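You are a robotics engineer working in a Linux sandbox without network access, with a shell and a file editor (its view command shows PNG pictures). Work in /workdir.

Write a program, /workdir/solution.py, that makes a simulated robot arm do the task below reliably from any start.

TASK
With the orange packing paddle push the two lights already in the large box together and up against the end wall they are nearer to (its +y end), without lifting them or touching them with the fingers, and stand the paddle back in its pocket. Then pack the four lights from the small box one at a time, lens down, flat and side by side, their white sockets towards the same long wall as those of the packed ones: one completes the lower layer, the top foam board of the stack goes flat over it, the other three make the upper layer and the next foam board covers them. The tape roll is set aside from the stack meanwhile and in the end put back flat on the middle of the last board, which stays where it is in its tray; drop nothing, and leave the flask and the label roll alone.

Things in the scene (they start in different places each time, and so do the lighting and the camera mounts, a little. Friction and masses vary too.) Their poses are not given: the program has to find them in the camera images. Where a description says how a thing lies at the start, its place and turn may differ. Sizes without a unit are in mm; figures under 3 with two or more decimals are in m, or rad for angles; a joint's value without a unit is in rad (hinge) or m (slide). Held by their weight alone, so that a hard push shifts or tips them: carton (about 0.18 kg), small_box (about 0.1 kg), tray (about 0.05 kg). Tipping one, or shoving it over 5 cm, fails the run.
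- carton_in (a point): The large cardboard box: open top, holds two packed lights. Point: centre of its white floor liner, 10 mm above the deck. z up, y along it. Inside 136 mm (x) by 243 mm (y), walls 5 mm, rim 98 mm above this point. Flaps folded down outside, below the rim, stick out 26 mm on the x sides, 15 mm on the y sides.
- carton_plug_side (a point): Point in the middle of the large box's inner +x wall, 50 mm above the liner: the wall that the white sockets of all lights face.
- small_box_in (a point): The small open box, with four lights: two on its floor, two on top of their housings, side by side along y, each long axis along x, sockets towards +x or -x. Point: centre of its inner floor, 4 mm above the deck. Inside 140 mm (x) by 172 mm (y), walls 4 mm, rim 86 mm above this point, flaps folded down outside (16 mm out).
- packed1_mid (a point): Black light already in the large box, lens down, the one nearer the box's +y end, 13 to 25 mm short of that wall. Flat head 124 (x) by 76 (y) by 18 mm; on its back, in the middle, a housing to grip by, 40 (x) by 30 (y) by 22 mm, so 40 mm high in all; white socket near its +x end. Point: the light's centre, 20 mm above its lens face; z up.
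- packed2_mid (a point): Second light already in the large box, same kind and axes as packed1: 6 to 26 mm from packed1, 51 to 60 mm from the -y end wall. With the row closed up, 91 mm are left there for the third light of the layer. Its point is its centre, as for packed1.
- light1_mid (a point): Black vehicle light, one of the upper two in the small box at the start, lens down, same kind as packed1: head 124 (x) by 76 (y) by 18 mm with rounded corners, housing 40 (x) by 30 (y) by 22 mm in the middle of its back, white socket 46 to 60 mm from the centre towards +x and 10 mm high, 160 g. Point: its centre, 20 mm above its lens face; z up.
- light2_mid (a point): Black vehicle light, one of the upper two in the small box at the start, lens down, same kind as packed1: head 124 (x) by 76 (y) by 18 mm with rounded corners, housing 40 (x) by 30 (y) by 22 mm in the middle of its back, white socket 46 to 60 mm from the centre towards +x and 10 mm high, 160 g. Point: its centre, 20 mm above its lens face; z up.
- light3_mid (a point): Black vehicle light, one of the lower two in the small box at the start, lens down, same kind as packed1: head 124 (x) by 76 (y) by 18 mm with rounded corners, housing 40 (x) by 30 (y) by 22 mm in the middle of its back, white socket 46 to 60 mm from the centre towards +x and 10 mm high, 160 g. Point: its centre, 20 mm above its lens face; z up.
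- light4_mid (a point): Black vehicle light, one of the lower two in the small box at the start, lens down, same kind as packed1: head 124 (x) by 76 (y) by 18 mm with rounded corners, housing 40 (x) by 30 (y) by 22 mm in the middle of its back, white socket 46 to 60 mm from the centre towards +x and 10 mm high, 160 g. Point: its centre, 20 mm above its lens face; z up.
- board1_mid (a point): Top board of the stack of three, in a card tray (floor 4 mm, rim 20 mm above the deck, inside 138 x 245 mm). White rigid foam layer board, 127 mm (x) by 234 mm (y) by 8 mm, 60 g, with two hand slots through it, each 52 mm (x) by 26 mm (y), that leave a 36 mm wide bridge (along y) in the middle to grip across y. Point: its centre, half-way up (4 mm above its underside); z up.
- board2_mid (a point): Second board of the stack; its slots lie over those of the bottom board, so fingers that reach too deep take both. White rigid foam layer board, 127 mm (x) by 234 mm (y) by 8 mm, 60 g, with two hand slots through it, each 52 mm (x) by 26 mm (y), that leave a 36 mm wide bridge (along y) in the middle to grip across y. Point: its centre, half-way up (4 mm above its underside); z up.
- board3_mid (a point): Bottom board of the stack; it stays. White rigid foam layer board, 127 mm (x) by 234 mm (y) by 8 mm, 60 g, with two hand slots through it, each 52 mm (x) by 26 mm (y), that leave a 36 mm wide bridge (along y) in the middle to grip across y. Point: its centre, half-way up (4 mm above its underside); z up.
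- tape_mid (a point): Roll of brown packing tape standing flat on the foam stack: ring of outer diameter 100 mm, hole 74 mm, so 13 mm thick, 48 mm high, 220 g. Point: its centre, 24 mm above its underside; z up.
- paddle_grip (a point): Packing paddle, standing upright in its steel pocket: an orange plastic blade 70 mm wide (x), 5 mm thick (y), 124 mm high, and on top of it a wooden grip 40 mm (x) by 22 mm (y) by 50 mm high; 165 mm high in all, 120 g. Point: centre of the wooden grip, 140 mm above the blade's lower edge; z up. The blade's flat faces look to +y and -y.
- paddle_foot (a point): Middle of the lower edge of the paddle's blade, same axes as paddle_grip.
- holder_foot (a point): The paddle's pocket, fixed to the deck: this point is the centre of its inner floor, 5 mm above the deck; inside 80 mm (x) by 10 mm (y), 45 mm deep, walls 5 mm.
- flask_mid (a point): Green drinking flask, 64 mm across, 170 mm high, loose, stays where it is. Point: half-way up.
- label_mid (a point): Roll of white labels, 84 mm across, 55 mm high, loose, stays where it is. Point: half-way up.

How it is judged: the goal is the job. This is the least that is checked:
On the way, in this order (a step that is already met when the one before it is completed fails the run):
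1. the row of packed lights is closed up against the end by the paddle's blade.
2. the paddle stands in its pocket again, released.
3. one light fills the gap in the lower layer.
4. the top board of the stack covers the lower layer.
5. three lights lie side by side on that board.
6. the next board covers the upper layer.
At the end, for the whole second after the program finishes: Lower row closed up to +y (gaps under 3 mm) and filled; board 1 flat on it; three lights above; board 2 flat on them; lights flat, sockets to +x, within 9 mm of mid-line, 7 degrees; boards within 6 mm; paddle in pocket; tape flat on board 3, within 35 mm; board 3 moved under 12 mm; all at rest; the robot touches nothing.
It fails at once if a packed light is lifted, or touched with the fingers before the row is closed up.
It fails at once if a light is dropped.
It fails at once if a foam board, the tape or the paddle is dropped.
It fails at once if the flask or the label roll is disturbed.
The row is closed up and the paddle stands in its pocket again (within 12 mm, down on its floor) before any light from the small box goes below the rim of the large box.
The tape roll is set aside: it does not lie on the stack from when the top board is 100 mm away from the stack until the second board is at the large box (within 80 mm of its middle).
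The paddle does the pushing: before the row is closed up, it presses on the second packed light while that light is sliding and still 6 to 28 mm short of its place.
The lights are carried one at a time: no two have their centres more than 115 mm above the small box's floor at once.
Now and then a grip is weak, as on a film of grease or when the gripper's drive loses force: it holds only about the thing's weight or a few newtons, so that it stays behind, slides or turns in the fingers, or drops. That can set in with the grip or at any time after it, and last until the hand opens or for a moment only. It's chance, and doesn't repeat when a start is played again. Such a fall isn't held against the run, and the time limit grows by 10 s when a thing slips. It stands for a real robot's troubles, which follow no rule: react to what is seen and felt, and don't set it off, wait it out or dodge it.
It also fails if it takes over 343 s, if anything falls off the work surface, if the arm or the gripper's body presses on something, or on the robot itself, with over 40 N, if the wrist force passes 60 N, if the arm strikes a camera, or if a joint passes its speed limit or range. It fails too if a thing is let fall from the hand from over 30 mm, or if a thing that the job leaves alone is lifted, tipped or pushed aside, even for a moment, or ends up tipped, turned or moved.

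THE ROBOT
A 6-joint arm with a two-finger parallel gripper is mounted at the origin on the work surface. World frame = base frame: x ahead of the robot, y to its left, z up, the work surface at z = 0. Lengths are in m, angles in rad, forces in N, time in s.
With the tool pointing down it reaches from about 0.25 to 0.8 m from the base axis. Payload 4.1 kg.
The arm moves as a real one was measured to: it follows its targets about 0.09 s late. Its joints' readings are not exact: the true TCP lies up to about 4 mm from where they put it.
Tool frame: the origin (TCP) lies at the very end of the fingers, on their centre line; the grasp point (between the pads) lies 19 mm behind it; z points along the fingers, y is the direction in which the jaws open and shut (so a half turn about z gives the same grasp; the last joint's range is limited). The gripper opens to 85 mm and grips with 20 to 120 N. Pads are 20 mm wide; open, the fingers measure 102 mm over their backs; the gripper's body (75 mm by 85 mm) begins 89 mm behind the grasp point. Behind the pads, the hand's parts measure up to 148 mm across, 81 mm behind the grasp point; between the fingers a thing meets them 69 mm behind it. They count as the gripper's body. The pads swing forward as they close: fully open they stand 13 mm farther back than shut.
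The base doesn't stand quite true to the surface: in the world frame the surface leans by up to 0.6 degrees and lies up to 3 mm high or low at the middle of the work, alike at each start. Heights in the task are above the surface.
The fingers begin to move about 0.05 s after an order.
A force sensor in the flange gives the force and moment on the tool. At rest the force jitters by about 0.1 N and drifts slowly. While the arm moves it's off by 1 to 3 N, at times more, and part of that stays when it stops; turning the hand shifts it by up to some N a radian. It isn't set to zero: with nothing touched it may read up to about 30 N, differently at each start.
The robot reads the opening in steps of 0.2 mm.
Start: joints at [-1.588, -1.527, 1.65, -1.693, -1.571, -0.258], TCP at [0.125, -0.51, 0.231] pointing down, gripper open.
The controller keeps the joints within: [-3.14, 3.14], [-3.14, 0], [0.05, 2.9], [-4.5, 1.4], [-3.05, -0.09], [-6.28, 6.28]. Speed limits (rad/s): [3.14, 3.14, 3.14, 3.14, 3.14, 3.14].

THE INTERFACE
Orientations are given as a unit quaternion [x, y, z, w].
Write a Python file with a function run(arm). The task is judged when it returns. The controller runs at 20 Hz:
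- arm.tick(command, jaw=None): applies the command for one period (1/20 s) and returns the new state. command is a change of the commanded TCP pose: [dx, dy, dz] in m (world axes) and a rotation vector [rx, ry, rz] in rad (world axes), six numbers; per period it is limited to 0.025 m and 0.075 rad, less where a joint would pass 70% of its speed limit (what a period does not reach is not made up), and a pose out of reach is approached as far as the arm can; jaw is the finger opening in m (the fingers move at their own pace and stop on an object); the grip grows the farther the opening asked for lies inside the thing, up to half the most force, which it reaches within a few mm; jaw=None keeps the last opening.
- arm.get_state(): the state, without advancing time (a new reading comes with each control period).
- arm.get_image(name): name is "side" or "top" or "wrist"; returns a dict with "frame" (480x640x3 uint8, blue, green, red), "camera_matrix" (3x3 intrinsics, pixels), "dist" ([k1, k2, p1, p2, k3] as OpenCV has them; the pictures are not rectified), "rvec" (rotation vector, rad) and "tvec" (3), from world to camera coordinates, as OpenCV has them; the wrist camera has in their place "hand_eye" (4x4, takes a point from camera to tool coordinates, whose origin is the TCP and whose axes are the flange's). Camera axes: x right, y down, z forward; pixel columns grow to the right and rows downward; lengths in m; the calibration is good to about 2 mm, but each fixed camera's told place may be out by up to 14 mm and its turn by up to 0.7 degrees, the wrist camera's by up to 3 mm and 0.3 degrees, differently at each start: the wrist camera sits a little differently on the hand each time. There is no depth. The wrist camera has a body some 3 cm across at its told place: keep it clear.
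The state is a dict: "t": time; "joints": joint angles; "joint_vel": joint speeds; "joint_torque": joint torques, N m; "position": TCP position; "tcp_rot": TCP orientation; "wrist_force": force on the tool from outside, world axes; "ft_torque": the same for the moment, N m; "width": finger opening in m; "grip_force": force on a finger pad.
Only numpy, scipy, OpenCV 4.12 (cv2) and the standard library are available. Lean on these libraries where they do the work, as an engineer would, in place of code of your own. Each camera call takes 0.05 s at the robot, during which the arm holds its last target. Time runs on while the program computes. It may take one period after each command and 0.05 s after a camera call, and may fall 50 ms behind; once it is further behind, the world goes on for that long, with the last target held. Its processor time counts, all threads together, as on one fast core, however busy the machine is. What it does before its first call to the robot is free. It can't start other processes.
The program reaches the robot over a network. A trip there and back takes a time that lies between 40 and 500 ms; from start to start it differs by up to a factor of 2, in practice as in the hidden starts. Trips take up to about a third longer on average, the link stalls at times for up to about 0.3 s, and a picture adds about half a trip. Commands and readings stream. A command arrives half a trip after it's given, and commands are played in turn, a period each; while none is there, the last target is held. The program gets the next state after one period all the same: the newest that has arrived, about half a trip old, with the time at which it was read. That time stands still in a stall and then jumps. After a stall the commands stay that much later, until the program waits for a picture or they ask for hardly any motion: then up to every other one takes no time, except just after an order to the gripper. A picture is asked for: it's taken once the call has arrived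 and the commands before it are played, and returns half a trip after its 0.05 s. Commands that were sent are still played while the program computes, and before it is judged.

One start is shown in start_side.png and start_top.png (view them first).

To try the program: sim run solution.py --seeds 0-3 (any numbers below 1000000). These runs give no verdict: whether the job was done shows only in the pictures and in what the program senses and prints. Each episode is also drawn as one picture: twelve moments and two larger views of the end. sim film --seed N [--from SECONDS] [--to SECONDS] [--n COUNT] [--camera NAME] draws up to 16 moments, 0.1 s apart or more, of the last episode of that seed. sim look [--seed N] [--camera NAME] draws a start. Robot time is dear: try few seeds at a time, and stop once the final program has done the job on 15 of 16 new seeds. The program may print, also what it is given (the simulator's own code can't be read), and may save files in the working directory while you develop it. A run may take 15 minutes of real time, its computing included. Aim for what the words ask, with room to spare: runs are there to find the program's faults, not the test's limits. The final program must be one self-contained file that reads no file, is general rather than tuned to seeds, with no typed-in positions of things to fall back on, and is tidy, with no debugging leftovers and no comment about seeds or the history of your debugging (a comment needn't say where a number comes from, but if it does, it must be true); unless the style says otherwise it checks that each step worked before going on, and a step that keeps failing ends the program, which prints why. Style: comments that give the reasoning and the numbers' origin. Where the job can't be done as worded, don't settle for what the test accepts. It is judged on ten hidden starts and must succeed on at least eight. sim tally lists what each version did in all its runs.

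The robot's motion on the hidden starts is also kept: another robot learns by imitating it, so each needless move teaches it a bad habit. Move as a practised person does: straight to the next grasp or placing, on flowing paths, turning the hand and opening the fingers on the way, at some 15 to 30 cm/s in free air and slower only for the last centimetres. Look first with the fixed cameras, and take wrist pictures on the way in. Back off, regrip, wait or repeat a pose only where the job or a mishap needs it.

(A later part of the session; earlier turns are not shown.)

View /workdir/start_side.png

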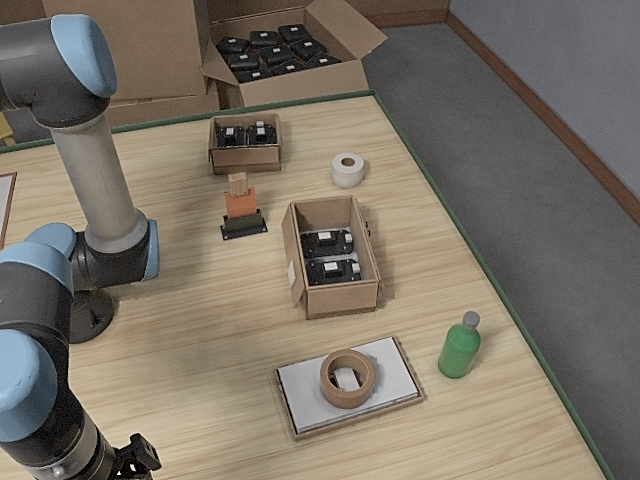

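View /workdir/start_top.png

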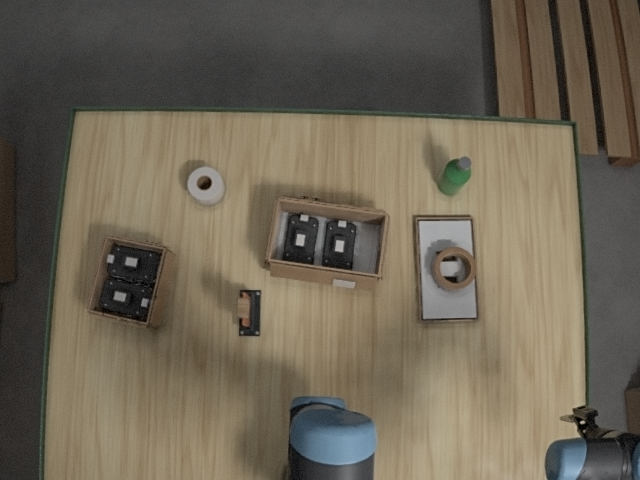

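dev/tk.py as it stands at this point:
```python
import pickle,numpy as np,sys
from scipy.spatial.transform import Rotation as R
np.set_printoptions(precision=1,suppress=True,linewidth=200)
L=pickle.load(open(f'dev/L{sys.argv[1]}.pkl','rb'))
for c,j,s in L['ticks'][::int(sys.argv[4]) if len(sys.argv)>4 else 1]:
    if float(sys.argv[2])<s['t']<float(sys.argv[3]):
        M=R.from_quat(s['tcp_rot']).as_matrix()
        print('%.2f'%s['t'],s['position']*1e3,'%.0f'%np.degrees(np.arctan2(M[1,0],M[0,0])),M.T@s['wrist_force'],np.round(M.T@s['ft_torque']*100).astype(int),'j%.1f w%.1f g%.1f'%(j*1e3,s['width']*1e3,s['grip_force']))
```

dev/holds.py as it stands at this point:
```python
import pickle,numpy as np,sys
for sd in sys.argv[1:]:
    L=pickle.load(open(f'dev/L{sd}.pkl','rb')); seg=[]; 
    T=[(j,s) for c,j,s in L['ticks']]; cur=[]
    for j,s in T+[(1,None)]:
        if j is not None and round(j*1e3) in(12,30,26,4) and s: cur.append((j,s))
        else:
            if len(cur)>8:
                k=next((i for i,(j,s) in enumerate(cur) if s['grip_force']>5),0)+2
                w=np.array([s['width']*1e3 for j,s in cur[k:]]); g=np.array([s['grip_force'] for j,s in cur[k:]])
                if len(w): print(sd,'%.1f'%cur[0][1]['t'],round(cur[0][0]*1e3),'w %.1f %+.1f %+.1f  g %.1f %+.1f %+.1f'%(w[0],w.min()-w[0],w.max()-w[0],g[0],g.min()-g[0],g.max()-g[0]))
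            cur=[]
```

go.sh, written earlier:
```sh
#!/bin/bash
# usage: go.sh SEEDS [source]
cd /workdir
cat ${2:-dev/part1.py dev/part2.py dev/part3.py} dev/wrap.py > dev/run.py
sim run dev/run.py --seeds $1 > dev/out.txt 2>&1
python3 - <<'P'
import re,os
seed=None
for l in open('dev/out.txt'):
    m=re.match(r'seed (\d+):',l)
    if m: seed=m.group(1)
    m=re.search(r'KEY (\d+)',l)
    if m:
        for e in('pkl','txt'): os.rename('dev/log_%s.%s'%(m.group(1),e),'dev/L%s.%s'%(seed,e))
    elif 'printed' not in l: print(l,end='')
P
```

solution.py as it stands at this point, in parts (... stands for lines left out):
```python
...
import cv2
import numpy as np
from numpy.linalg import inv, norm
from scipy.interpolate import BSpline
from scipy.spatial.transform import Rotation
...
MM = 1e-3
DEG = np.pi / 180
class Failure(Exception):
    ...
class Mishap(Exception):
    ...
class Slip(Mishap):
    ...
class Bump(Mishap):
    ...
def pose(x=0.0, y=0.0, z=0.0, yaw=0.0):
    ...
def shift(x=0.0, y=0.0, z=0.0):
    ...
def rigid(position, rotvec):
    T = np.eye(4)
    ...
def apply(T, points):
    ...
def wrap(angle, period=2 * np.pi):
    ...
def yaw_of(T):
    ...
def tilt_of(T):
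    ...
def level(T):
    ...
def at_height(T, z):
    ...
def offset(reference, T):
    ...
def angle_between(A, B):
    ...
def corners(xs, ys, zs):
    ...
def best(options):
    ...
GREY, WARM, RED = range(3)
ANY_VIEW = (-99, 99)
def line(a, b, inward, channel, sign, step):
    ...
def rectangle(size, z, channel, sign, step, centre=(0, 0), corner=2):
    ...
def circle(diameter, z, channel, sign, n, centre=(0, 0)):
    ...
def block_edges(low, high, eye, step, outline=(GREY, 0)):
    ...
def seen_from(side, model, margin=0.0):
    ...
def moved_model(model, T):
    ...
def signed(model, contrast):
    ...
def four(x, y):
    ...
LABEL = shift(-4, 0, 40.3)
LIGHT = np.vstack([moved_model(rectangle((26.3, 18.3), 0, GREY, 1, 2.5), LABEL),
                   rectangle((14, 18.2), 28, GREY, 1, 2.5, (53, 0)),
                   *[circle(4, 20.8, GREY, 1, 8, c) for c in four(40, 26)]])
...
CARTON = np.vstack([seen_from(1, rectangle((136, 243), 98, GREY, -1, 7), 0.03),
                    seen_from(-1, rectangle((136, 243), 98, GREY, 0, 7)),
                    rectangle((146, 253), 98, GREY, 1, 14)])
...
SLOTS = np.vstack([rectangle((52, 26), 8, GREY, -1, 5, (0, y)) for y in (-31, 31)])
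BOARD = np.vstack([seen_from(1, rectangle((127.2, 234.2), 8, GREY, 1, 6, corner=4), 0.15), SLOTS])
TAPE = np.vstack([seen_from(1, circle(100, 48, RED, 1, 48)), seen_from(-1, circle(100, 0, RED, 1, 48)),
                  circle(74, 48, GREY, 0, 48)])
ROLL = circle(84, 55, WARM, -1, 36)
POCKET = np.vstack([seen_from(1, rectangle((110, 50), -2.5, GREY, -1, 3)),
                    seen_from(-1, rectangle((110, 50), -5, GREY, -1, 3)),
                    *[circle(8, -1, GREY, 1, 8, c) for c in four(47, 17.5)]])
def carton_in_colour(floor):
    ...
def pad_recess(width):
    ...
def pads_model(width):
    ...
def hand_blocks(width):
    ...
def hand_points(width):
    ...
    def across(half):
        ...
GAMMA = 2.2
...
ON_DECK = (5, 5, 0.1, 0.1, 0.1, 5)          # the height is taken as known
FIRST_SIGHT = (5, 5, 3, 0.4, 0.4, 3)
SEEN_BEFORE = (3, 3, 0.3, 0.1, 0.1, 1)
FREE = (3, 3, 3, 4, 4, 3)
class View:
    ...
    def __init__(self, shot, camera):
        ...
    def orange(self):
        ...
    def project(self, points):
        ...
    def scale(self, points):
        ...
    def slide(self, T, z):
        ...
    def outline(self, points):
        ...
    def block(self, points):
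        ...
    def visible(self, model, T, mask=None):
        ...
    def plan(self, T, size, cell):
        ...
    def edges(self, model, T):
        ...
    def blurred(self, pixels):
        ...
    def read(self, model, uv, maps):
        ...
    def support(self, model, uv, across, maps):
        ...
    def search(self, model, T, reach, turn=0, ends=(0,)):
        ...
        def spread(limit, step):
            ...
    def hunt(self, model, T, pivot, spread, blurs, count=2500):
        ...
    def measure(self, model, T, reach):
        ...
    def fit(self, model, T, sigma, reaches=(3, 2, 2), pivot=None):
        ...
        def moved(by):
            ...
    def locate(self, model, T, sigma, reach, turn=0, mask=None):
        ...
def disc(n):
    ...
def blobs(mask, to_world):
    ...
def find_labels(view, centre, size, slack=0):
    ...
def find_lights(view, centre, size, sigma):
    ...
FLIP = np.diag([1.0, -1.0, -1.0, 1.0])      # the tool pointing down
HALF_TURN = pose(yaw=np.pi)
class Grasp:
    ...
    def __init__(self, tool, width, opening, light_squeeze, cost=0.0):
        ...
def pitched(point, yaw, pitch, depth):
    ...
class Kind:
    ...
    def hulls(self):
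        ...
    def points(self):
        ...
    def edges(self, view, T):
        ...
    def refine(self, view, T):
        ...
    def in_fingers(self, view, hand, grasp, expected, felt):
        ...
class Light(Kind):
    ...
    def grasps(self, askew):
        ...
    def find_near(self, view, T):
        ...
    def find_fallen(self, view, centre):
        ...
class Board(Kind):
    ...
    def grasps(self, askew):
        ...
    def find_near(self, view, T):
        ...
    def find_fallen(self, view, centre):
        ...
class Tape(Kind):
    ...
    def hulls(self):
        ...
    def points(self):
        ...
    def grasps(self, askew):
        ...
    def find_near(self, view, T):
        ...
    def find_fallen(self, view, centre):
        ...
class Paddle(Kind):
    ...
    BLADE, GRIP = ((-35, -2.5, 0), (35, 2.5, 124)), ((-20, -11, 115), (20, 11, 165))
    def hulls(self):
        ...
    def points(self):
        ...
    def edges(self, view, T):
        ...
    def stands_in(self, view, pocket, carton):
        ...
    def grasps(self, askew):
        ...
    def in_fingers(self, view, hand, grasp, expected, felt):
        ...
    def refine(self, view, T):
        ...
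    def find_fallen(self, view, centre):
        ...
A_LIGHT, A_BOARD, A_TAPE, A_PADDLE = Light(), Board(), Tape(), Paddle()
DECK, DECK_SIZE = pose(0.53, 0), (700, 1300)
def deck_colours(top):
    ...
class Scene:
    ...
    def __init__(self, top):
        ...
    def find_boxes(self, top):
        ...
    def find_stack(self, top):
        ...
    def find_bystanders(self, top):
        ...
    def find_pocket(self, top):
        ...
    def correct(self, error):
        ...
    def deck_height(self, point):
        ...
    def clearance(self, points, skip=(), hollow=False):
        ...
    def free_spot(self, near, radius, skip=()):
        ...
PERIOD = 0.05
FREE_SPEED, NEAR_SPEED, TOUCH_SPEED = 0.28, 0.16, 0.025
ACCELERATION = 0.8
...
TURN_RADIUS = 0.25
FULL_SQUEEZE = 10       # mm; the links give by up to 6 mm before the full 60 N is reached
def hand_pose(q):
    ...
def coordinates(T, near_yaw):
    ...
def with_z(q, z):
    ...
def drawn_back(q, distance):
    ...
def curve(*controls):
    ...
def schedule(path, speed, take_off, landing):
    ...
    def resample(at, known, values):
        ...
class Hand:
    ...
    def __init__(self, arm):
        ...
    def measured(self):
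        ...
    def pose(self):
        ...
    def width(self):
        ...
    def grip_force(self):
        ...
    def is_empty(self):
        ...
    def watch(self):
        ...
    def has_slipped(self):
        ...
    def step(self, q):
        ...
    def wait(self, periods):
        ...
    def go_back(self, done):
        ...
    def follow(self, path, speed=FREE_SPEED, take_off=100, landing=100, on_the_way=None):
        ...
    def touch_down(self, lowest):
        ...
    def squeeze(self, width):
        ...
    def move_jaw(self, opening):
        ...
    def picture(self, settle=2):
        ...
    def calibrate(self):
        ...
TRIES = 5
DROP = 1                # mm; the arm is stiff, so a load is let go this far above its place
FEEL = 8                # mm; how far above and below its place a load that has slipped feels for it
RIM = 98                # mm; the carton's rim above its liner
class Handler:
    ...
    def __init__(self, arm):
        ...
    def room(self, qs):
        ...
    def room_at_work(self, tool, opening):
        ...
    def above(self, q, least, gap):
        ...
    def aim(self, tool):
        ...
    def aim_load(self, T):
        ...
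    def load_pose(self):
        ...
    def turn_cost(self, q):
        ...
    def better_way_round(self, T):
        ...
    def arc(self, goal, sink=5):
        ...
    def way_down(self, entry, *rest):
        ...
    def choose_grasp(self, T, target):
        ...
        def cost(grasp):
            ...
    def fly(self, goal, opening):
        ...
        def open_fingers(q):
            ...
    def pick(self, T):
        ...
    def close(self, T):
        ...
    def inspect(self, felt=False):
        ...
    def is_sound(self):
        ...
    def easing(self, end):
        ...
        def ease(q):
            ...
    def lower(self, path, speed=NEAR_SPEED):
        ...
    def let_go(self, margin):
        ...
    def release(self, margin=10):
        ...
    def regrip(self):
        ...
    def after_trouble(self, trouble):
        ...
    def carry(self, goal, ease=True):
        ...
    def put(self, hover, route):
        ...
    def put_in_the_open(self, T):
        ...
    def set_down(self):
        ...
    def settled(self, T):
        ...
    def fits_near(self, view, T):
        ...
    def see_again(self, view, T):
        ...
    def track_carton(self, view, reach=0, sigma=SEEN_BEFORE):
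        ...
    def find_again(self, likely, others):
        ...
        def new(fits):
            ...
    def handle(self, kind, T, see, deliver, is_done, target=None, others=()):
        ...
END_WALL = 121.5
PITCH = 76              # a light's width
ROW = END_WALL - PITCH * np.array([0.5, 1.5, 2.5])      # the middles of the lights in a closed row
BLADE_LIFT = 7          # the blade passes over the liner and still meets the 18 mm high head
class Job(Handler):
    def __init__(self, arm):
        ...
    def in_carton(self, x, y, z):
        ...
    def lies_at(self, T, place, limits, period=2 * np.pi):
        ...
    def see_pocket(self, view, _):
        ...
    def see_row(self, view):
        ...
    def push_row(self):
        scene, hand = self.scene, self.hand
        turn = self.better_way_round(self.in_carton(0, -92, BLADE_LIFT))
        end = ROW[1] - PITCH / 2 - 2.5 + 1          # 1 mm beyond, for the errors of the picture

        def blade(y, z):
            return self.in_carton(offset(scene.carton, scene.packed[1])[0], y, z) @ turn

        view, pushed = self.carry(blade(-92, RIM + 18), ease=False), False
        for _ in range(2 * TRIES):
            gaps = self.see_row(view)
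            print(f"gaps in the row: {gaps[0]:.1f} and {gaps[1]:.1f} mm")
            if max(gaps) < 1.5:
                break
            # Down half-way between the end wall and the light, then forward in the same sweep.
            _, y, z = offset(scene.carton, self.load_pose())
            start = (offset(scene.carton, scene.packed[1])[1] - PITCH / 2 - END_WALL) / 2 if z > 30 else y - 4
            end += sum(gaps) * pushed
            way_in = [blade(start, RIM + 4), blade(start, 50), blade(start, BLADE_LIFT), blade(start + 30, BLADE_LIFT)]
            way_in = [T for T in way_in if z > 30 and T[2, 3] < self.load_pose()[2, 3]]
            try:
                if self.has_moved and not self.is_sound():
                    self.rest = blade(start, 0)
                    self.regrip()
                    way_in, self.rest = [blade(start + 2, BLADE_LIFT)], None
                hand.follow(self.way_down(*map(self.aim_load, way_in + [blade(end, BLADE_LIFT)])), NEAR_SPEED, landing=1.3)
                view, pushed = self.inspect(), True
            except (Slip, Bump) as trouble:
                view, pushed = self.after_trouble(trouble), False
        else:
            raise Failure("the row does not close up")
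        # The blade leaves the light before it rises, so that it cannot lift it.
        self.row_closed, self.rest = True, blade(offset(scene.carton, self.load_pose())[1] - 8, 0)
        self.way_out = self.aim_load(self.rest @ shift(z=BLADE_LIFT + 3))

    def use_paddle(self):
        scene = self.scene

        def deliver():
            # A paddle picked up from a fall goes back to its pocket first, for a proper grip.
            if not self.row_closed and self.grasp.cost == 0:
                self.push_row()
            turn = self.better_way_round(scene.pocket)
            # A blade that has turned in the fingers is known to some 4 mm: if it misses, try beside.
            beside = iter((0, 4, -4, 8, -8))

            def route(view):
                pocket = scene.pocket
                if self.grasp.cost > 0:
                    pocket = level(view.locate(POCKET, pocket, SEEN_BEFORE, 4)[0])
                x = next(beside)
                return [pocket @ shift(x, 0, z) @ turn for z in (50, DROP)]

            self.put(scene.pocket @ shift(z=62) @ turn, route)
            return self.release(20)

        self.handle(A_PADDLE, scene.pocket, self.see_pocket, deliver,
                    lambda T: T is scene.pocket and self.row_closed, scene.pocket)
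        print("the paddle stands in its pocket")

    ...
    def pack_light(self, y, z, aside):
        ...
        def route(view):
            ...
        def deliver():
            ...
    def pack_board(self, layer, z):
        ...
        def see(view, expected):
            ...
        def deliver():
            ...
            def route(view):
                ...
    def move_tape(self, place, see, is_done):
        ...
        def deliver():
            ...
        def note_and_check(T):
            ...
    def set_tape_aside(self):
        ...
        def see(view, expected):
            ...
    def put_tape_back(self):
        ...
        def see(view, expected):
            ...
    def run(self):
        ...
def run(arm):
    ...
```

```bash
cd /workdir && cat > dev/e4.py <<'E'
exec(open('dev/ed.py').read())
between('''        # The blade leaves the light before it rises''','    def use_paddle','''        self.row_closed = True
        # The blade leaves the light before it rises, so that it cannot lift it.
        _, y, z = offset(scene.carton, self.load_pose())
        self.rest, self.way_out = blade(y - 8, 0), self.aim_load(blade(y - 8, z + 3))

''')
save()
E
python3 dev/e4.py; dev/go.sh 12-15; for i in 12 13 14 15; do echo == $i; cat dev/L$i.txt; done
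```

```text
seed 12: ran (85.99 s, 0.51 s of it while the program computed)
  peaks (forces smoothed over 0.04 s; joint_speed as a share of its limit): {'wrist_N': 18.04, 'joint_speed': 0.49}
seed 13: ran (84.89 s, 0.57 s of it while the program computed)
  peaks (forces smoothed over 0.04 s; joint_speed as a share of its limit): {'wrist_N': 4.79, 'joint_speed': 0.48}
seed 14: ran (80.03 s, 0.54 s of it while the program computed)
  peaks (forces smoothed over 0.04 s; joint_speed as a share of its limit): {'wrist_N': 4.65, 'joint_speed': 0.5}
seed 15: ran (83.77 s, 0.68 s of it while the program computed)
  peaks (forces smoothed over 0.04 s; joint_speed as a share of its limit): {'wrist_N': 4.91, 'joint_speed': 0.51}
seed 12 drawn, picture: /workdir/pics/film_42_12.png
seed 13 drawn, picture: /workdir/pics/film_42_13.png
seed 14 drawn, picture: /workdir/pics/film_42_14.png
seed 15 drawn, picture: /workdir/pics/film_42_15.png
4 run
== 12
   7.7 #3 gaps in the row: 15.4 and 19.1 mm
  10.1 #4 gaps in the row: -0.1 and 0.0 mm
  14.1 #6 the paddle stands in its pocket
  22.8 #9 light: [-0.4 -0.4 -0.2] mm and 0.1 degrees from its place, tilt 0.0
  28.1 #11 the tape has moved 3 mm and turned 0 degrees in the fingers
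  33.2 #13 the tape is set aside
  41.6 #16 board: [-0.6 -0.5  0.1] mm and -0.0 degrees from its place, tilt 0.0
  49.9 #19 light: [-0.4 -1.   0.7] mm and -0.3 degrees from its place, tilt 0.0
  58.5 #22 light: [-0.2 -0.9 -0.3] mm and 0.1 degrees from its place, tilt 0.0
  67.6 #25 light: [-0.3 -0.1  0.3] mm and -0.1 degrees from its place, tilt 0.0
  76.9 #28 board: [ 0.6 -0.6  0.5] mm and 0.1 degrees from its place, tilt 0.0
  84.0 #30 the tape lies 0.7 mm from the middle of the last board
  84.6 #30 done
== 13
   8.0 #3 gaps in the row: 15.3 and 22.0 mm
  10.4 #4 gaps in the row: -0.1 and 0.1 mm
  14.8 #6 the paddle stands in its pocket
  24.6 #9 light: [-0.2  0.1  0.4] mm and -0.0 degrees from its place, tilt 0.0
  31.5 #11 the tape is set aside
  39.7 #14 board: [0.2 0.9 0.5] mm and 0.1 degrees from its place, tilt 0.0
  48.9 #17 light: [-0.3 -0.4 -0.3] mm and 0.2 degrees from its place, tilt 0.0
  58.3 #20 light: [-0.1 -0.2  0.3] mm and 0.1 degrees from its place, tilt 0.0
  67.4 #23 light: [-0.9 -1.2 -0.8] mm and 0.3 degrees from its place, tilt 0.0
  75.6 #26 board: [-0.1  1.   0.8] mm and 0.0 degrees from its place, tilt 0.0
  82.9 #28 the tape lies 1.0 mm from the middle of the last board
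  83.5 #28 done
== 14
   7.5 #3 gaps in the row: 18.4 and 18.0 mm
   9.9 #4 gaps in the row: 0.0 and -0.1 mm
  13.7 #6 the paddle stands in its pocket
  22.2 #9 light: [-0.4 -0.4  0. ] mm and 0.3 degrees from its place, tilt 0.0
  29.0 #11 the tape is set aside
  37.8 #14 board: [ 0.1 -0.3  0.3] mm and -0.1 degrees from its place, tilt 0.0
  45.6 #17 light: [-0.5 -1.   0.4] mm and -0.2 degrees from its place, tilt 0.0
  54.1 #20 light: [ 0.1 -0.8 -0.4] mm and 0.2 degrees from its place, tilt 0.0
  62.4 #23 light: [-0.5 -0.5  0.3] mm and -0.3 degrees from its place, tilt 0.0
  71.7 #26 board: [ 0.8 -0.4  0.5] mm and 0.2 degrees from its place, tilt 0.0
  78.0 #28 the tape lies 1.0 mm from the middle of the last board
  78.6 #28 done
== 15
   7.0 #3 gaps in the row: 19.2 and 16.4 mm
   9.4 #4 gaps in the row: -0.1 and -0.1 mm
  13.6 #6 the paddle stands in its pocket
  23.3 #9 light: [-1.  -0.3  1. ] mm and -0.2 degrees from its place, tilt 0.0
  30.0 #11 the tape is set aside
  38.4 #14 board: [ 0.9 -0.4  0.9] mm and -0.0 degrees from its place, tilt 0.0
  46.8 #17 light: [ 0.2 -0.3  0.3] mm and 0.1 degrees from its place, tilt 0.0
  55.1 #20 light: [-0.6 -0.9  0.7] mm and -0.3 degrees from its place, tilt 0.0
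  59.9 #22 the light has moved 2 mm and turned 1 degrees in the fingers
  59.9 #22 setting the light down to grip it afresh
  65.4 #24 light: [ 0.1 -0.6 -0.4] mm and -0.1 degrees from its place, tilt 0.0
  74.6 #27 board: [ 0.3 -0.4  0.5] mm and -0.1 degrees from its place, tilt 0.0
  81.8 #29 the tape lies 0.8 mm from the middle of the last board
  82.4 #29 done
```

View /workdir/pics/film_42_12.png

```bash
cd /workdir && python3 dev/tk.py 12 26.8 33.3 | cut -c1-110; python3 dev/holds.py 12 13 14 15 | grep " 4 w"
```

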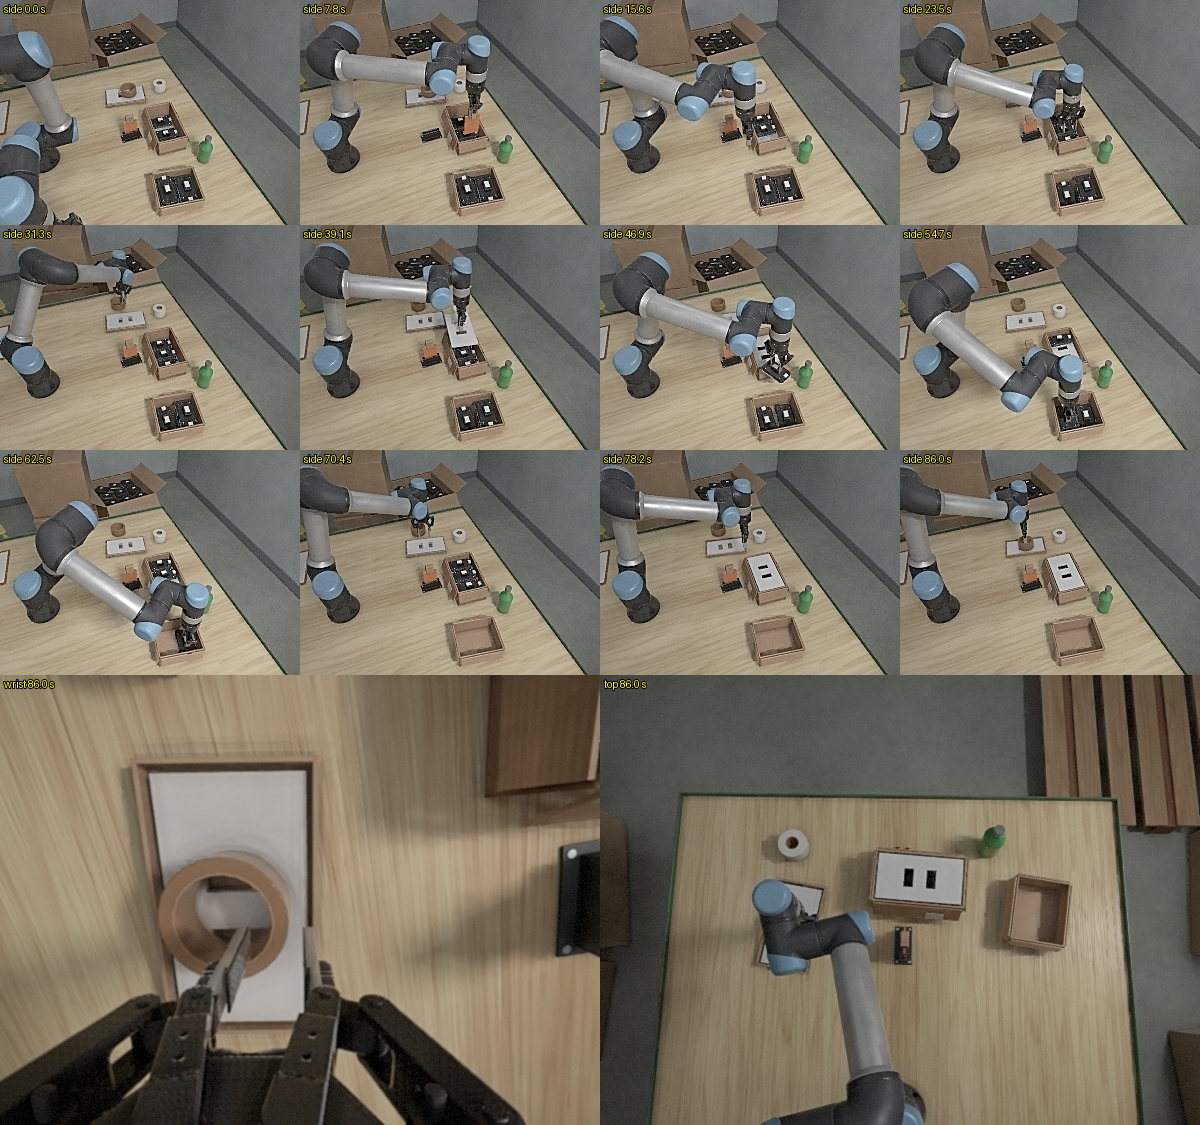

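```text
26.82 [582.6 302.5  47.7] -100 [-22.1  -1.8   4.7] [-22  92 -80] j12.0 w21.5 g0.0
26.88 [582.6 302.5  47.7] -100 [-21.8  -1.8   4.5] [-23  91 -80] j10.0 w15.5 g0.0
26.93 [582.6 302.5  47.8] -100 [-21.8  -1.8   4.7] [-22  90 -81] j4.0 w14.1 g0.0
26.98 [582.6 302.5  48. ] -100 [-22.2  -2.1   6. ] [-20  90 -80] j4.0 w12.2 g4.7
27.03 [582.6 302.5  48.1] -100 [-22.2  -1.9   6. ] [-18  93 -80] j4.0 w10.6 g26.4
27.08 [582.6 302.5  48.3] -100 [-22.3  -2.    6.1] [-17  91 -82] j4.0 w8.8 g58.8
27.13 [582.6 302.5  48.2] -100 [-22.3  -2.1   5.8] [-17  91 -80] j4.0 w8.8 g58.8
27.18 [582.6 302.5  48.2] -100 [-22.6  -1.9   3.2] [-17  78 -79] j4.0 w8.8 g59.6
27.23 [582.6 302.5  48.3] -100 [-22.5  -2.    5.5] [-16  84 -81] j4.0 w8.8 g60.3
27.27 [582.6 302.5  48.3] -100 [-22.2  -2.2   5.5] [-15  83 -81] j4.0 w8.8 g60.2
27.32 [582.5 302.5  48.7] -100 [-22.1  -2.2   6.8] [-17  92 -82] j4.0 w8.8 g59.8
27.38 [582.4 302.4  49.7] -100 [-22.1  -2.1   7.3] [-18  90 -81] j4.0 w8.8 g59.8
27.43 [582.4 302.4  52. ] -100 [-22.2  -1.9   7.6] [-18  90 -80] j4.0 w8.8 g59.8
27.48 [582.4 302.4  55.2] -100 [-22.5  -1.7   7.5] [-19  91 -81] j4.0 w8.8 g59.8
27.53 [582.3 302.6  59.7] -100 [-22.2  -1.3   8.5] [-15  94 -79] j4.0 w9.0 g54.0
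27.58 [582.2 303.4  65.2] -100 [-20.8  -1.    7.8] [-16  99 -81] j4.0 w9.2 g51.1
27.63 [581.9 305.2  71. ] -100 [-21.6  -1.2   8.2] [-14 101 -80] j4.0 w9.2 g50.9
27.68 [581.3 308.3  76.1] -100 [-21.5  -1.5   6.4] [-20  89 -79] j4.0 w9.2 g50.4
27.73 [580.7 311.1  79.7] -100 [-22.4  -1.4   6.8] [-24  82 -80] j4.0 w9.2 g50.4
27.77 [580.  313.9  82.9] -100 [-22.2  -1.8   6.3] [-23  80 -80] j4.0 w9.2 g50.3
28.12 [579.2 316.7  85.9] -100 [-21.6  -2.3   7.1] [-20  89 -80] j4.0 w9.2 g50.3
28.16 [579.2 316.7  85.9] -100 [-21.8  -2.2   6.8] [-21  88 -79] j4.0 w9.2 g50.3
28.23 [579.1 316.7  86. ] -100 [-21.5  -2.2   7.3] [-20  89 -80] j4.0 w9.2 g50.3
28.27 [579.1 316.7  86.7] -100 [-21.3  -2.4   7.2] [-20  89 -79] j4.0 w9.2 g50.3
28.32 [579.1 316.7  87.7] -100 [-21.7  -2.7   7.1] [-20  88 -78] j4.0 w9.2 g50.3
28.38 [579.1 316.7  90.2] -100 [-21.2  -2.4   7.1] [-21  89 -81] j4.0 w9.2 g50.3
28.43 [579.1 316.7  93.3] -100 [-22.1  -2.4   6.6] [-17  90 -80] j4.0 w9.2 g50.3
28.46 [579.  316.8  96. ] -100 [-21.4  -2.4   7.4] [-18  92 -80] j4.0 w9.2 g50.3
28.52 [578.9 317.6 102.9] -100 [-21.   -1.5   7.5] [-15  98 -81] j4.0 w9.2 g50.3
28.57 [578.7 318.9 107.8] -100 [-19.8  -2.1   6.4] [-14 100 -81] j4.0 w9.2 g50.3
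28.62 [578.  322.4 114.1] -100 [-20.6  -2.7   6.8] [-12 102 -80] j4.0 w9.2 g50.3
28.67 [577.2 326.2 117.7] -100 [-21.1  -1.5   6.5] [-13 104 -80] j4.0 w9.2 g50.3
28.73 [575.4 333.6 121.5] -100 [-20.8  -2.9   6.9] [-12 105 -80] j4.0 w9.2 g50.3
28.77 [573.5 342.1 123.6] -100 [-21.7  -4.2   4.4] [-13 105 -80] j4.0 w9.2 g50.3
28.82 [571.  352.5 124.6] -100 [-20.5  -2.3   6. ] [-14 101 -79] j4.0 w9.2 g50.3
28.87 [568.6 362.3 124.9] -100 [-21.4  -2.1   6.3] [-14  97 -80] j4.0 w9.2 g50.3
28.92 [565.6 375.  125. ] -100 [-21.2  -2.4   6.1] [-17  90 -80] j4.0 w9.2 g50.3
28.98 [561.9 390.2 125. ] -100 [-21.5  -2.5   6.4] [-21  84 -78] j4.0 w9.2 g50.3
29.02 [558.8 403.1 125. ] -100 [-21.9  -1.7   5.2] [-22  80 -79] j4.0 w9.2 g50.3
29.07 [556.3 413.2 125. ] -100 [-22.1  -2.9   6.5] [-24  75 -79] j4.0 w9.2 g50.3
29.12 [553.7 424.1 124.9] -100 [-23.5  -1.2   6.1] [-27  74 -79] j4.0 w9.2 g50.3
29.17 [551.5 433.4 124.5] -100 [-21.8  -0.9   5.9] [-24  76 -79] j4.0 w9.2 g50.3
29.23 [549.4 442.5 123.1] -100 [-21.8  -1.    5.7] [-21  77 -78] j4.0 w9.2 g50.3
29.27 [547.9 449.  120.5] -100 [-21.6  -4.6   6.1] [-22  79 -79] j4.0 w9.2 g50.3
29.31 [547.  452.8 117.8] -100 [-22.7  -3.4   4.8] [-21  82 -78] j4.0 w9.2 g50.3
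29.37 [545.6 458.6 111.3] -100 [-22.2  -2.6   5. ] [-20  81 -77] j10.9 w9.2 g50.3
29.43 [544.5 463.2 102.3] -100 [-22.6  -1.7   4.9] [-21  81 -81] j10.9 w9.2 g50.3
29.48 [543.8 466.2  93.1] -100 [-22.6  -0.9   5.3] [-20  81 -80] j10.9 w9.2 g50.3
29.52 [543.3 468.   85. ] -100 [-22.3  -1.9   5.7] [-19  89 -82] j10.9 w10.9 g21.6
29.57 [542.8 469.3  75.6] -100 [-22.7  -0.7   7.8] [-17  85 -79] j10.9 w11.1 g19.8
29.62 [542.5 470.1  66.5] -100 [-21.3  -2.4   7.6] [-18  87 -80] j10.9 w11.1 g19.7
29.68 [542.3 470.4  60.6] -100 [-21.2  -1.7   8.2] [-16  89 -81] j10.9 w11.1 g19.8
29.72 [542.3 470.4  57.2] -100 [-22.3  -1.5   7.5] [-15  89 -80] j10.9 w11.1 g19.7
29.77 [542.3 470.5  54.7] -100 [-21.8  -2.    7.1] [-15  89 -80] j10.9 w11.1 g19.8
30.03 [542.5 470.6  53.2] -100 [-22.2  -2.2   6.5] [-17  90 -81] j10.9 w11.1 g19.8
30.07 [542.5 470.6  53.2] -100 [-21.9  -2.1   6.4] [-17  91 -82] j10.9 w11.1 g19.8
30.07 [542.5 470.6  53.2] -100 [-21.9  -2.1   6.4] [-17  91 -82] j10.9 w11.1 g19.8
30.17 [542.6 470.7  52.8] -100 [-22.3  -1.9   6.7] [-15  90 -81] j10.9 w11.1 g19.8
30.23 [542.5 470.6  52.3] -100 [-22.1  -1.9   6.8] [-18  92 -80] j10.9 w11.1 g19.8
30.27 [542.6 470.7  51.8] -100 [-21.9  -2.    6.6] [-18  90 -80] j10.9 w11.1 g19.8
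30.33 [542.6 470.7  50.3] -100 [-21.7  -2.2   6.5] [-16  90 -80] j10.9 w11.1 g19.8
30.38 [542.6 470.7  48.1] -100 [-21.2  -1.5   5.9] [-16  89 -78] j10.9 w11.1 g19.8
30.43 [542.6 470.7  45.5] -100 [-21.6  -1.6   6.2] [-17  90 -80] j10.9 w11.1 g19.8
30.48 [542.5 470.6  42.9] -100 [-22.3  -1.1   6.3] [-16  89 -80] j10.9 w11.1 g19.8
30.52 [542.5 470.6  40.9] -100 [-22.   -1.7   6.3] [-15  89 -81] j10.9 w11.1 g19.8
30.58 [542.5 470.6  38.4] -100 [-21.4  -1.9   6.6] [-15  91 -80] j10.9 w11.1 g19.8
30.62 [542.5 470.6  36.8] -100 [-21.5  -1.7   6.4] [-16  91 -80] j10.9 w11.1 g19.8
30.68 [542.5 470.6  35.2] -100 [-22.   -1.8   6.4] [-15  91 -81] j10.9 w11.1 g19.8
30.73 [542.5 470.6  33.8] -100 [-22.2  -2.2   6.4] [-14  92 -81] j10.9 w11.1 g19.8
30.77 [542.5 470.6  33.1] -100 [-22.1  -1.7   6.5] [-16  91 -81] j10.9 w11.1 g19.8
30.83 [542.5 470.6  32.5] -100 [-22.8  -1.8   6.9] [-15  91 -81] j10.9 w11.1 g19.8
30.88 [542.5 470.6  32.3] -100 [-22.   -2.1   6.9] [-14  92 -81] j10.9 w11.1 g19.8
30.93 [542.5 470.6  32.2] -100 [-22.2  -1.9   6.1] [-16  91 -80] j10.9 w11.1 g19.8
30.98 [542.5 470.6  32.1] -100 [-22.3  -1.6   6.3] [-15  91 -80] j10.9 w11.1 g19.8
31.03 [542.5 470.6  31.8] -100 [-22.   -2.    6.1] [-16  90 -82] j10.9 w11.1 g19.8
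31.08 [542.5 470.6  31.4] -100 [-21.9  -1.9   5.9] [-15  92 -81] j10.9 w11.1 g19.8
31.12 [542.5 470.6  31.1] -100 [-22.2  -1.7   5.9] [-16  92 -81] j10.9 w11.1 g19.8
31.18 [542.5 470.6  30.7] -100 [-22.4  -2.1   5.9] [-16  90 -81] j10.9 w11.1 g19.8
31.23 [542.5 470.6  30.2] -100 [-22.5  -2.3   6.3] [-15  90 -81] j10.9 w11.1 g19.8
31.27 [542.5 470.6  29.8] -100 [-22.3  -2.4   6. ] [-15  91 -80] j10.9 w11.1 g19.8
31.32 [542.5 470.6  29.5] -100 [-22.1  -2.1   6.3] [-17  91 -80] j10.9 w11.1 g19.8
31.38 [542.5 470.6  29.1] -100 [-21.8  -2.    5.9] [-15  92 -80] j10.9 w11.1 g19.8
31.42 [542.5 470.6  28.7] -100 [-21.9  -2.1   5.8] [-15  92 -81] j10.9 w11.1 g19.8
31.42 [542.5 470.6  28.7] -100 [-21.9  -2.1   5.8] [-15  92 -81] j10.9 w11.1 g19.8
31.42 [542.5 470.6  28.7] -100 [-21.9  -2.1   5.8] [-15  92 -81] j10.9 w11.1 g19.8
31.58 [542.5 470.6  27.5] -100 [-21.6  -1.4   6.2] [-15  91 -80] j10.9 w11.1 g19.8
31.63 [542.5 470.6  27.4] -100 [-21.8  -2.    6. ] [-15  90 -80] j10.9 w11.1 g19.8
31.68 [542.5 470.6  27.3] -100 [-22.1  -1.8   6.2] [-16  90 -80] j10.9 w11.1 g19.8
31.73 [542.5 470.6  27. ] -100 [-21.9  -2.2   6.2] [-15  90 -79] j10.9 w11.1 g19.8
31.77 [542.5 470.6  26.6] -100 [-21.6  -2.    6.2] [-16  90 -81] j10.9 w11.1 g19.8
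31.82 [542.5 470.6  26.2] -100 [-21.6  -2.3   6.1] [-15  89 -79] j10.9 w11.1 g19.8
31.88 [542.5 470.6  25.7] -100 [-21.9  -1.9   6.1] [-17  89 -79] j10.9 w11.1 g19.8
31.93 [542.5 470.6  25.4] -100 [-21.2  -2.3   6.1] [-16  90 -79] j10.9 w11.1 g19.8
31.98 [542.5 470.6  25. ] -100 [-21.7  -2.    6. ] [-15  90 -80] j10.9 w11.1 g19.8
32.03 [542.5 470.6  24.5] -100 [-21.9  -2.3   6. ] [-14  91 -80] j10.9 w11.1 g19.8
32.08 [542.5 470.6  24.2] -100 [-21.9  -2.1   5.7] [-15  90 -80] j10.9 w11.1 g19.8
32.13 [542.5 470.6  23.7] -100 [-22.1  -2.5   6.4] [-15  91 -80] j10.9 w11.1 g19.8
32.18 [542.5 470.6  23.3] -100 [-22.   -2.1   6.3] [-15  90 -81] j10.9 w11.1 g19.8
32.23 [542.5 470.6  22.9] -100 [-21.6  -2.1   5.8] [-15  90 -80] j10.9 w11.1 g19.8
32.27 [542.5 470.6  22.6] -100 [-21.3  -2.2   5.6] [-14  90 -81] j10.9 w11.1 g19.8
32.33 [542.5 470.6  22.1] -100 [-21.7  -2.2   6.3] [-17  90 -80] j10.9 w11.1 g19.8
32.38 [542.5 470.6  21.8] -100 [-21.6  -1.9   6.6] [-17  88 -80] j10.9 w11.1 g19.8
32.42 [542.5 470.6  21.4] -100 [-21.7  -2.    6.2] [-15  90 -80] j10.9 w11.1 g19.8
32.48 [542.5 470.6  21. ] -100 [-21.8  -2.2   6.1] [-16  91 -81] j10.9 w11.1 g19.8
32.52 [542.5 470.6  20.6] -100 [-19.8  -1.4   1.7] [-42 144 -82] j34.0 w11.1 g20.3
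32.58 [542.7 470.6  20.5] -100 [-19.1   0.1  -2.1] [-91 179 -85] j34.0 w11.1 g20.6
32.58 [542.7 470.6  20.5] -100 [-19.1   0.1  -2.1] [-91 179 -85] j34.0 w11.1 g20.6
32.58 [542.7 470.6  20.5] -100 [-19.1   0.1  -2.1] [-91 179 -85] j34.0 w11.1 g20.6
32.58 [542.7 470.6  20.5] -100 [-19.1   0.1  -2.1] [-91 179 -85] j34.0 w11.1 g20.6
32.77 [542.9 470.9  20.1] -100 [-22.   -1.5   5. ] [-22  89 -80] j34.0 w14.6 g0.0
32.83 [542.7 470.7  19.2] -100 [-21.7  -2.5   4.9] [-24  90 -81] j34.0 w21.9 g0.0
32.88 [542.6 470.7  18.9] -100 [-21.9  -2.1   5.2] [-24  90 -80] j34.0 w29.3 g0.0
32.93 [542.6 470.7  18.8] -100 [-21.9  -2.    4.6] [-24  90 -80] j34.0 w34.0 g0.0
33.28 [542.6 470.7  18.8] -100 [-22.2  -2.2   4.9] [-25  90 -81] j34.0 w34.0 g0.0
12 26.9 4 w 8.8 +0.0 +0.5  g 58.8 -8.5 +1.5
12 81.3 4 w 8.5 +0.0 +0.0  g 62.6 -0.1 +0.0
13 28.6 4 w 11.1 -0.7 +0.0  g 44.9 +0.0 +12.1
13 79.9 4 w 9.5 -0.2 +0.0  g 57.1 -0.1 +0.2
14 26.3 4 w 10.6 -0.5 +0.0  g 52.0 +0.0 +5.6
14 75.3 4 w 10.4 -0.9 +0.0  g 43.9 +0.0 +12.7
15 27.2 4 w 8.8 +0.0 +0.0  g 58.6 -0.2 +0.0
15 79.1 4 w 8.8 +0.0 +0.0  g 57.9 -0.4 +0.0
```

```bash
cd /workdir && cat > dev/inj.py <<'E'

# PLAN: {(kind name, n-th thing of that kind): (delay s, ticks, extra opening mm)}
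_INJ = {'due': None, 'n': {}, 'left': 0, 'key': None}
_handle, _close, _step = Handler.handle, Handler.close, Hand.step
def _h(self, kind, *a, **k):
    _INJ['n'][kind.name] = _INJ['n'].get(kind.name, 0) + 1
    _INJ['key'] = (kind.name, _INJ['n'][kind.name])
    return _handle(self, kind, *a, **k)
def _c(self, T):
    r = _close(self, T)
    if _INJ['key'] in PLAN:
        d, n, x = PLAN.pop(_INJ['key'])
        _INJ['due'] = (self.hand.state['t'] + d, n, self.grasp.width + x)
    return r
def _s(self, q):
    if _INJ['due'] and self.state['t'] >= _INJ['due'][0]:
        _, _INJ['left'], _INJ['jaw'] = _INJ['due']; _INJ['due'] = None
        print('INJECT', _INJ['key'], np.round(self.q[:3], 3))
    if _INJ['left'] > 0:
        _INJ['left'] -= 1
        jaw, self.jaw = self.jaw, _INJ['jaw']
        _step(self, q); self.jaw = jaw
    else:
        _step(self, q)
Handler.handle, Handler.close, Hand.step = _h, _c, _s
E
cat > dev/plan.sh <<'E'
#!/bin/bash
# usage: plan.sh SEEDS "PLAN"
cd /workdir; (echo; echo "PLAN = $2"; cat dev/inj.py) > dev/x2.py; dev/go.sh $1 dev/x2.py
for i in $(seq ${1%-*} ${1#*-}); do echo == $i; cat dev/L$i.txt; done
E
chmod +x dev/plan.sh; dev/plan.sh 16 "{('paddle',1):(1.5,2,0.3),('light',1):(1.6,6,3),('tape',1):(1.0,6,3),('board',1):(1.3,6,3),('light',2):(1.5,2,0.0)}"
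```

```text
seed 16: ran (33.11 s, 2.02 s of it while the program computed)
  peaks (forces smoothed over 0.04 s; joint_speed as a share of its limit): {'wrist_N': 9.65, 'joint_speed': 0.45}
seed 16 drawn, picture: /workdir/pics/film_43_16.png
1 run
== 16
   7.2 #2 INJECT ('paddle', 1) [ 0.508 -0.033  0.244]
   7.8 #3 the paddle has moved 17 mm and turned 0 degrees in the fingers
   9.4 #4 gaps in the row: 18.4 and 15.3 mm
   9.4 #4 setting the paddle down to grip it afresh
  14.4 #5 gaps in the row: 0.1 and -0.1 mm
  18.9 #7 the paddle stands in its pocket
  25.4 #8 INJECT ('light', 1) [ 0.541 -0.278  0.154]
  26.0 #9 the light has fallen out of the fingers
  31.8 #11 stopped: the light is lost, or lies in a way in which it cannot be gripped
```

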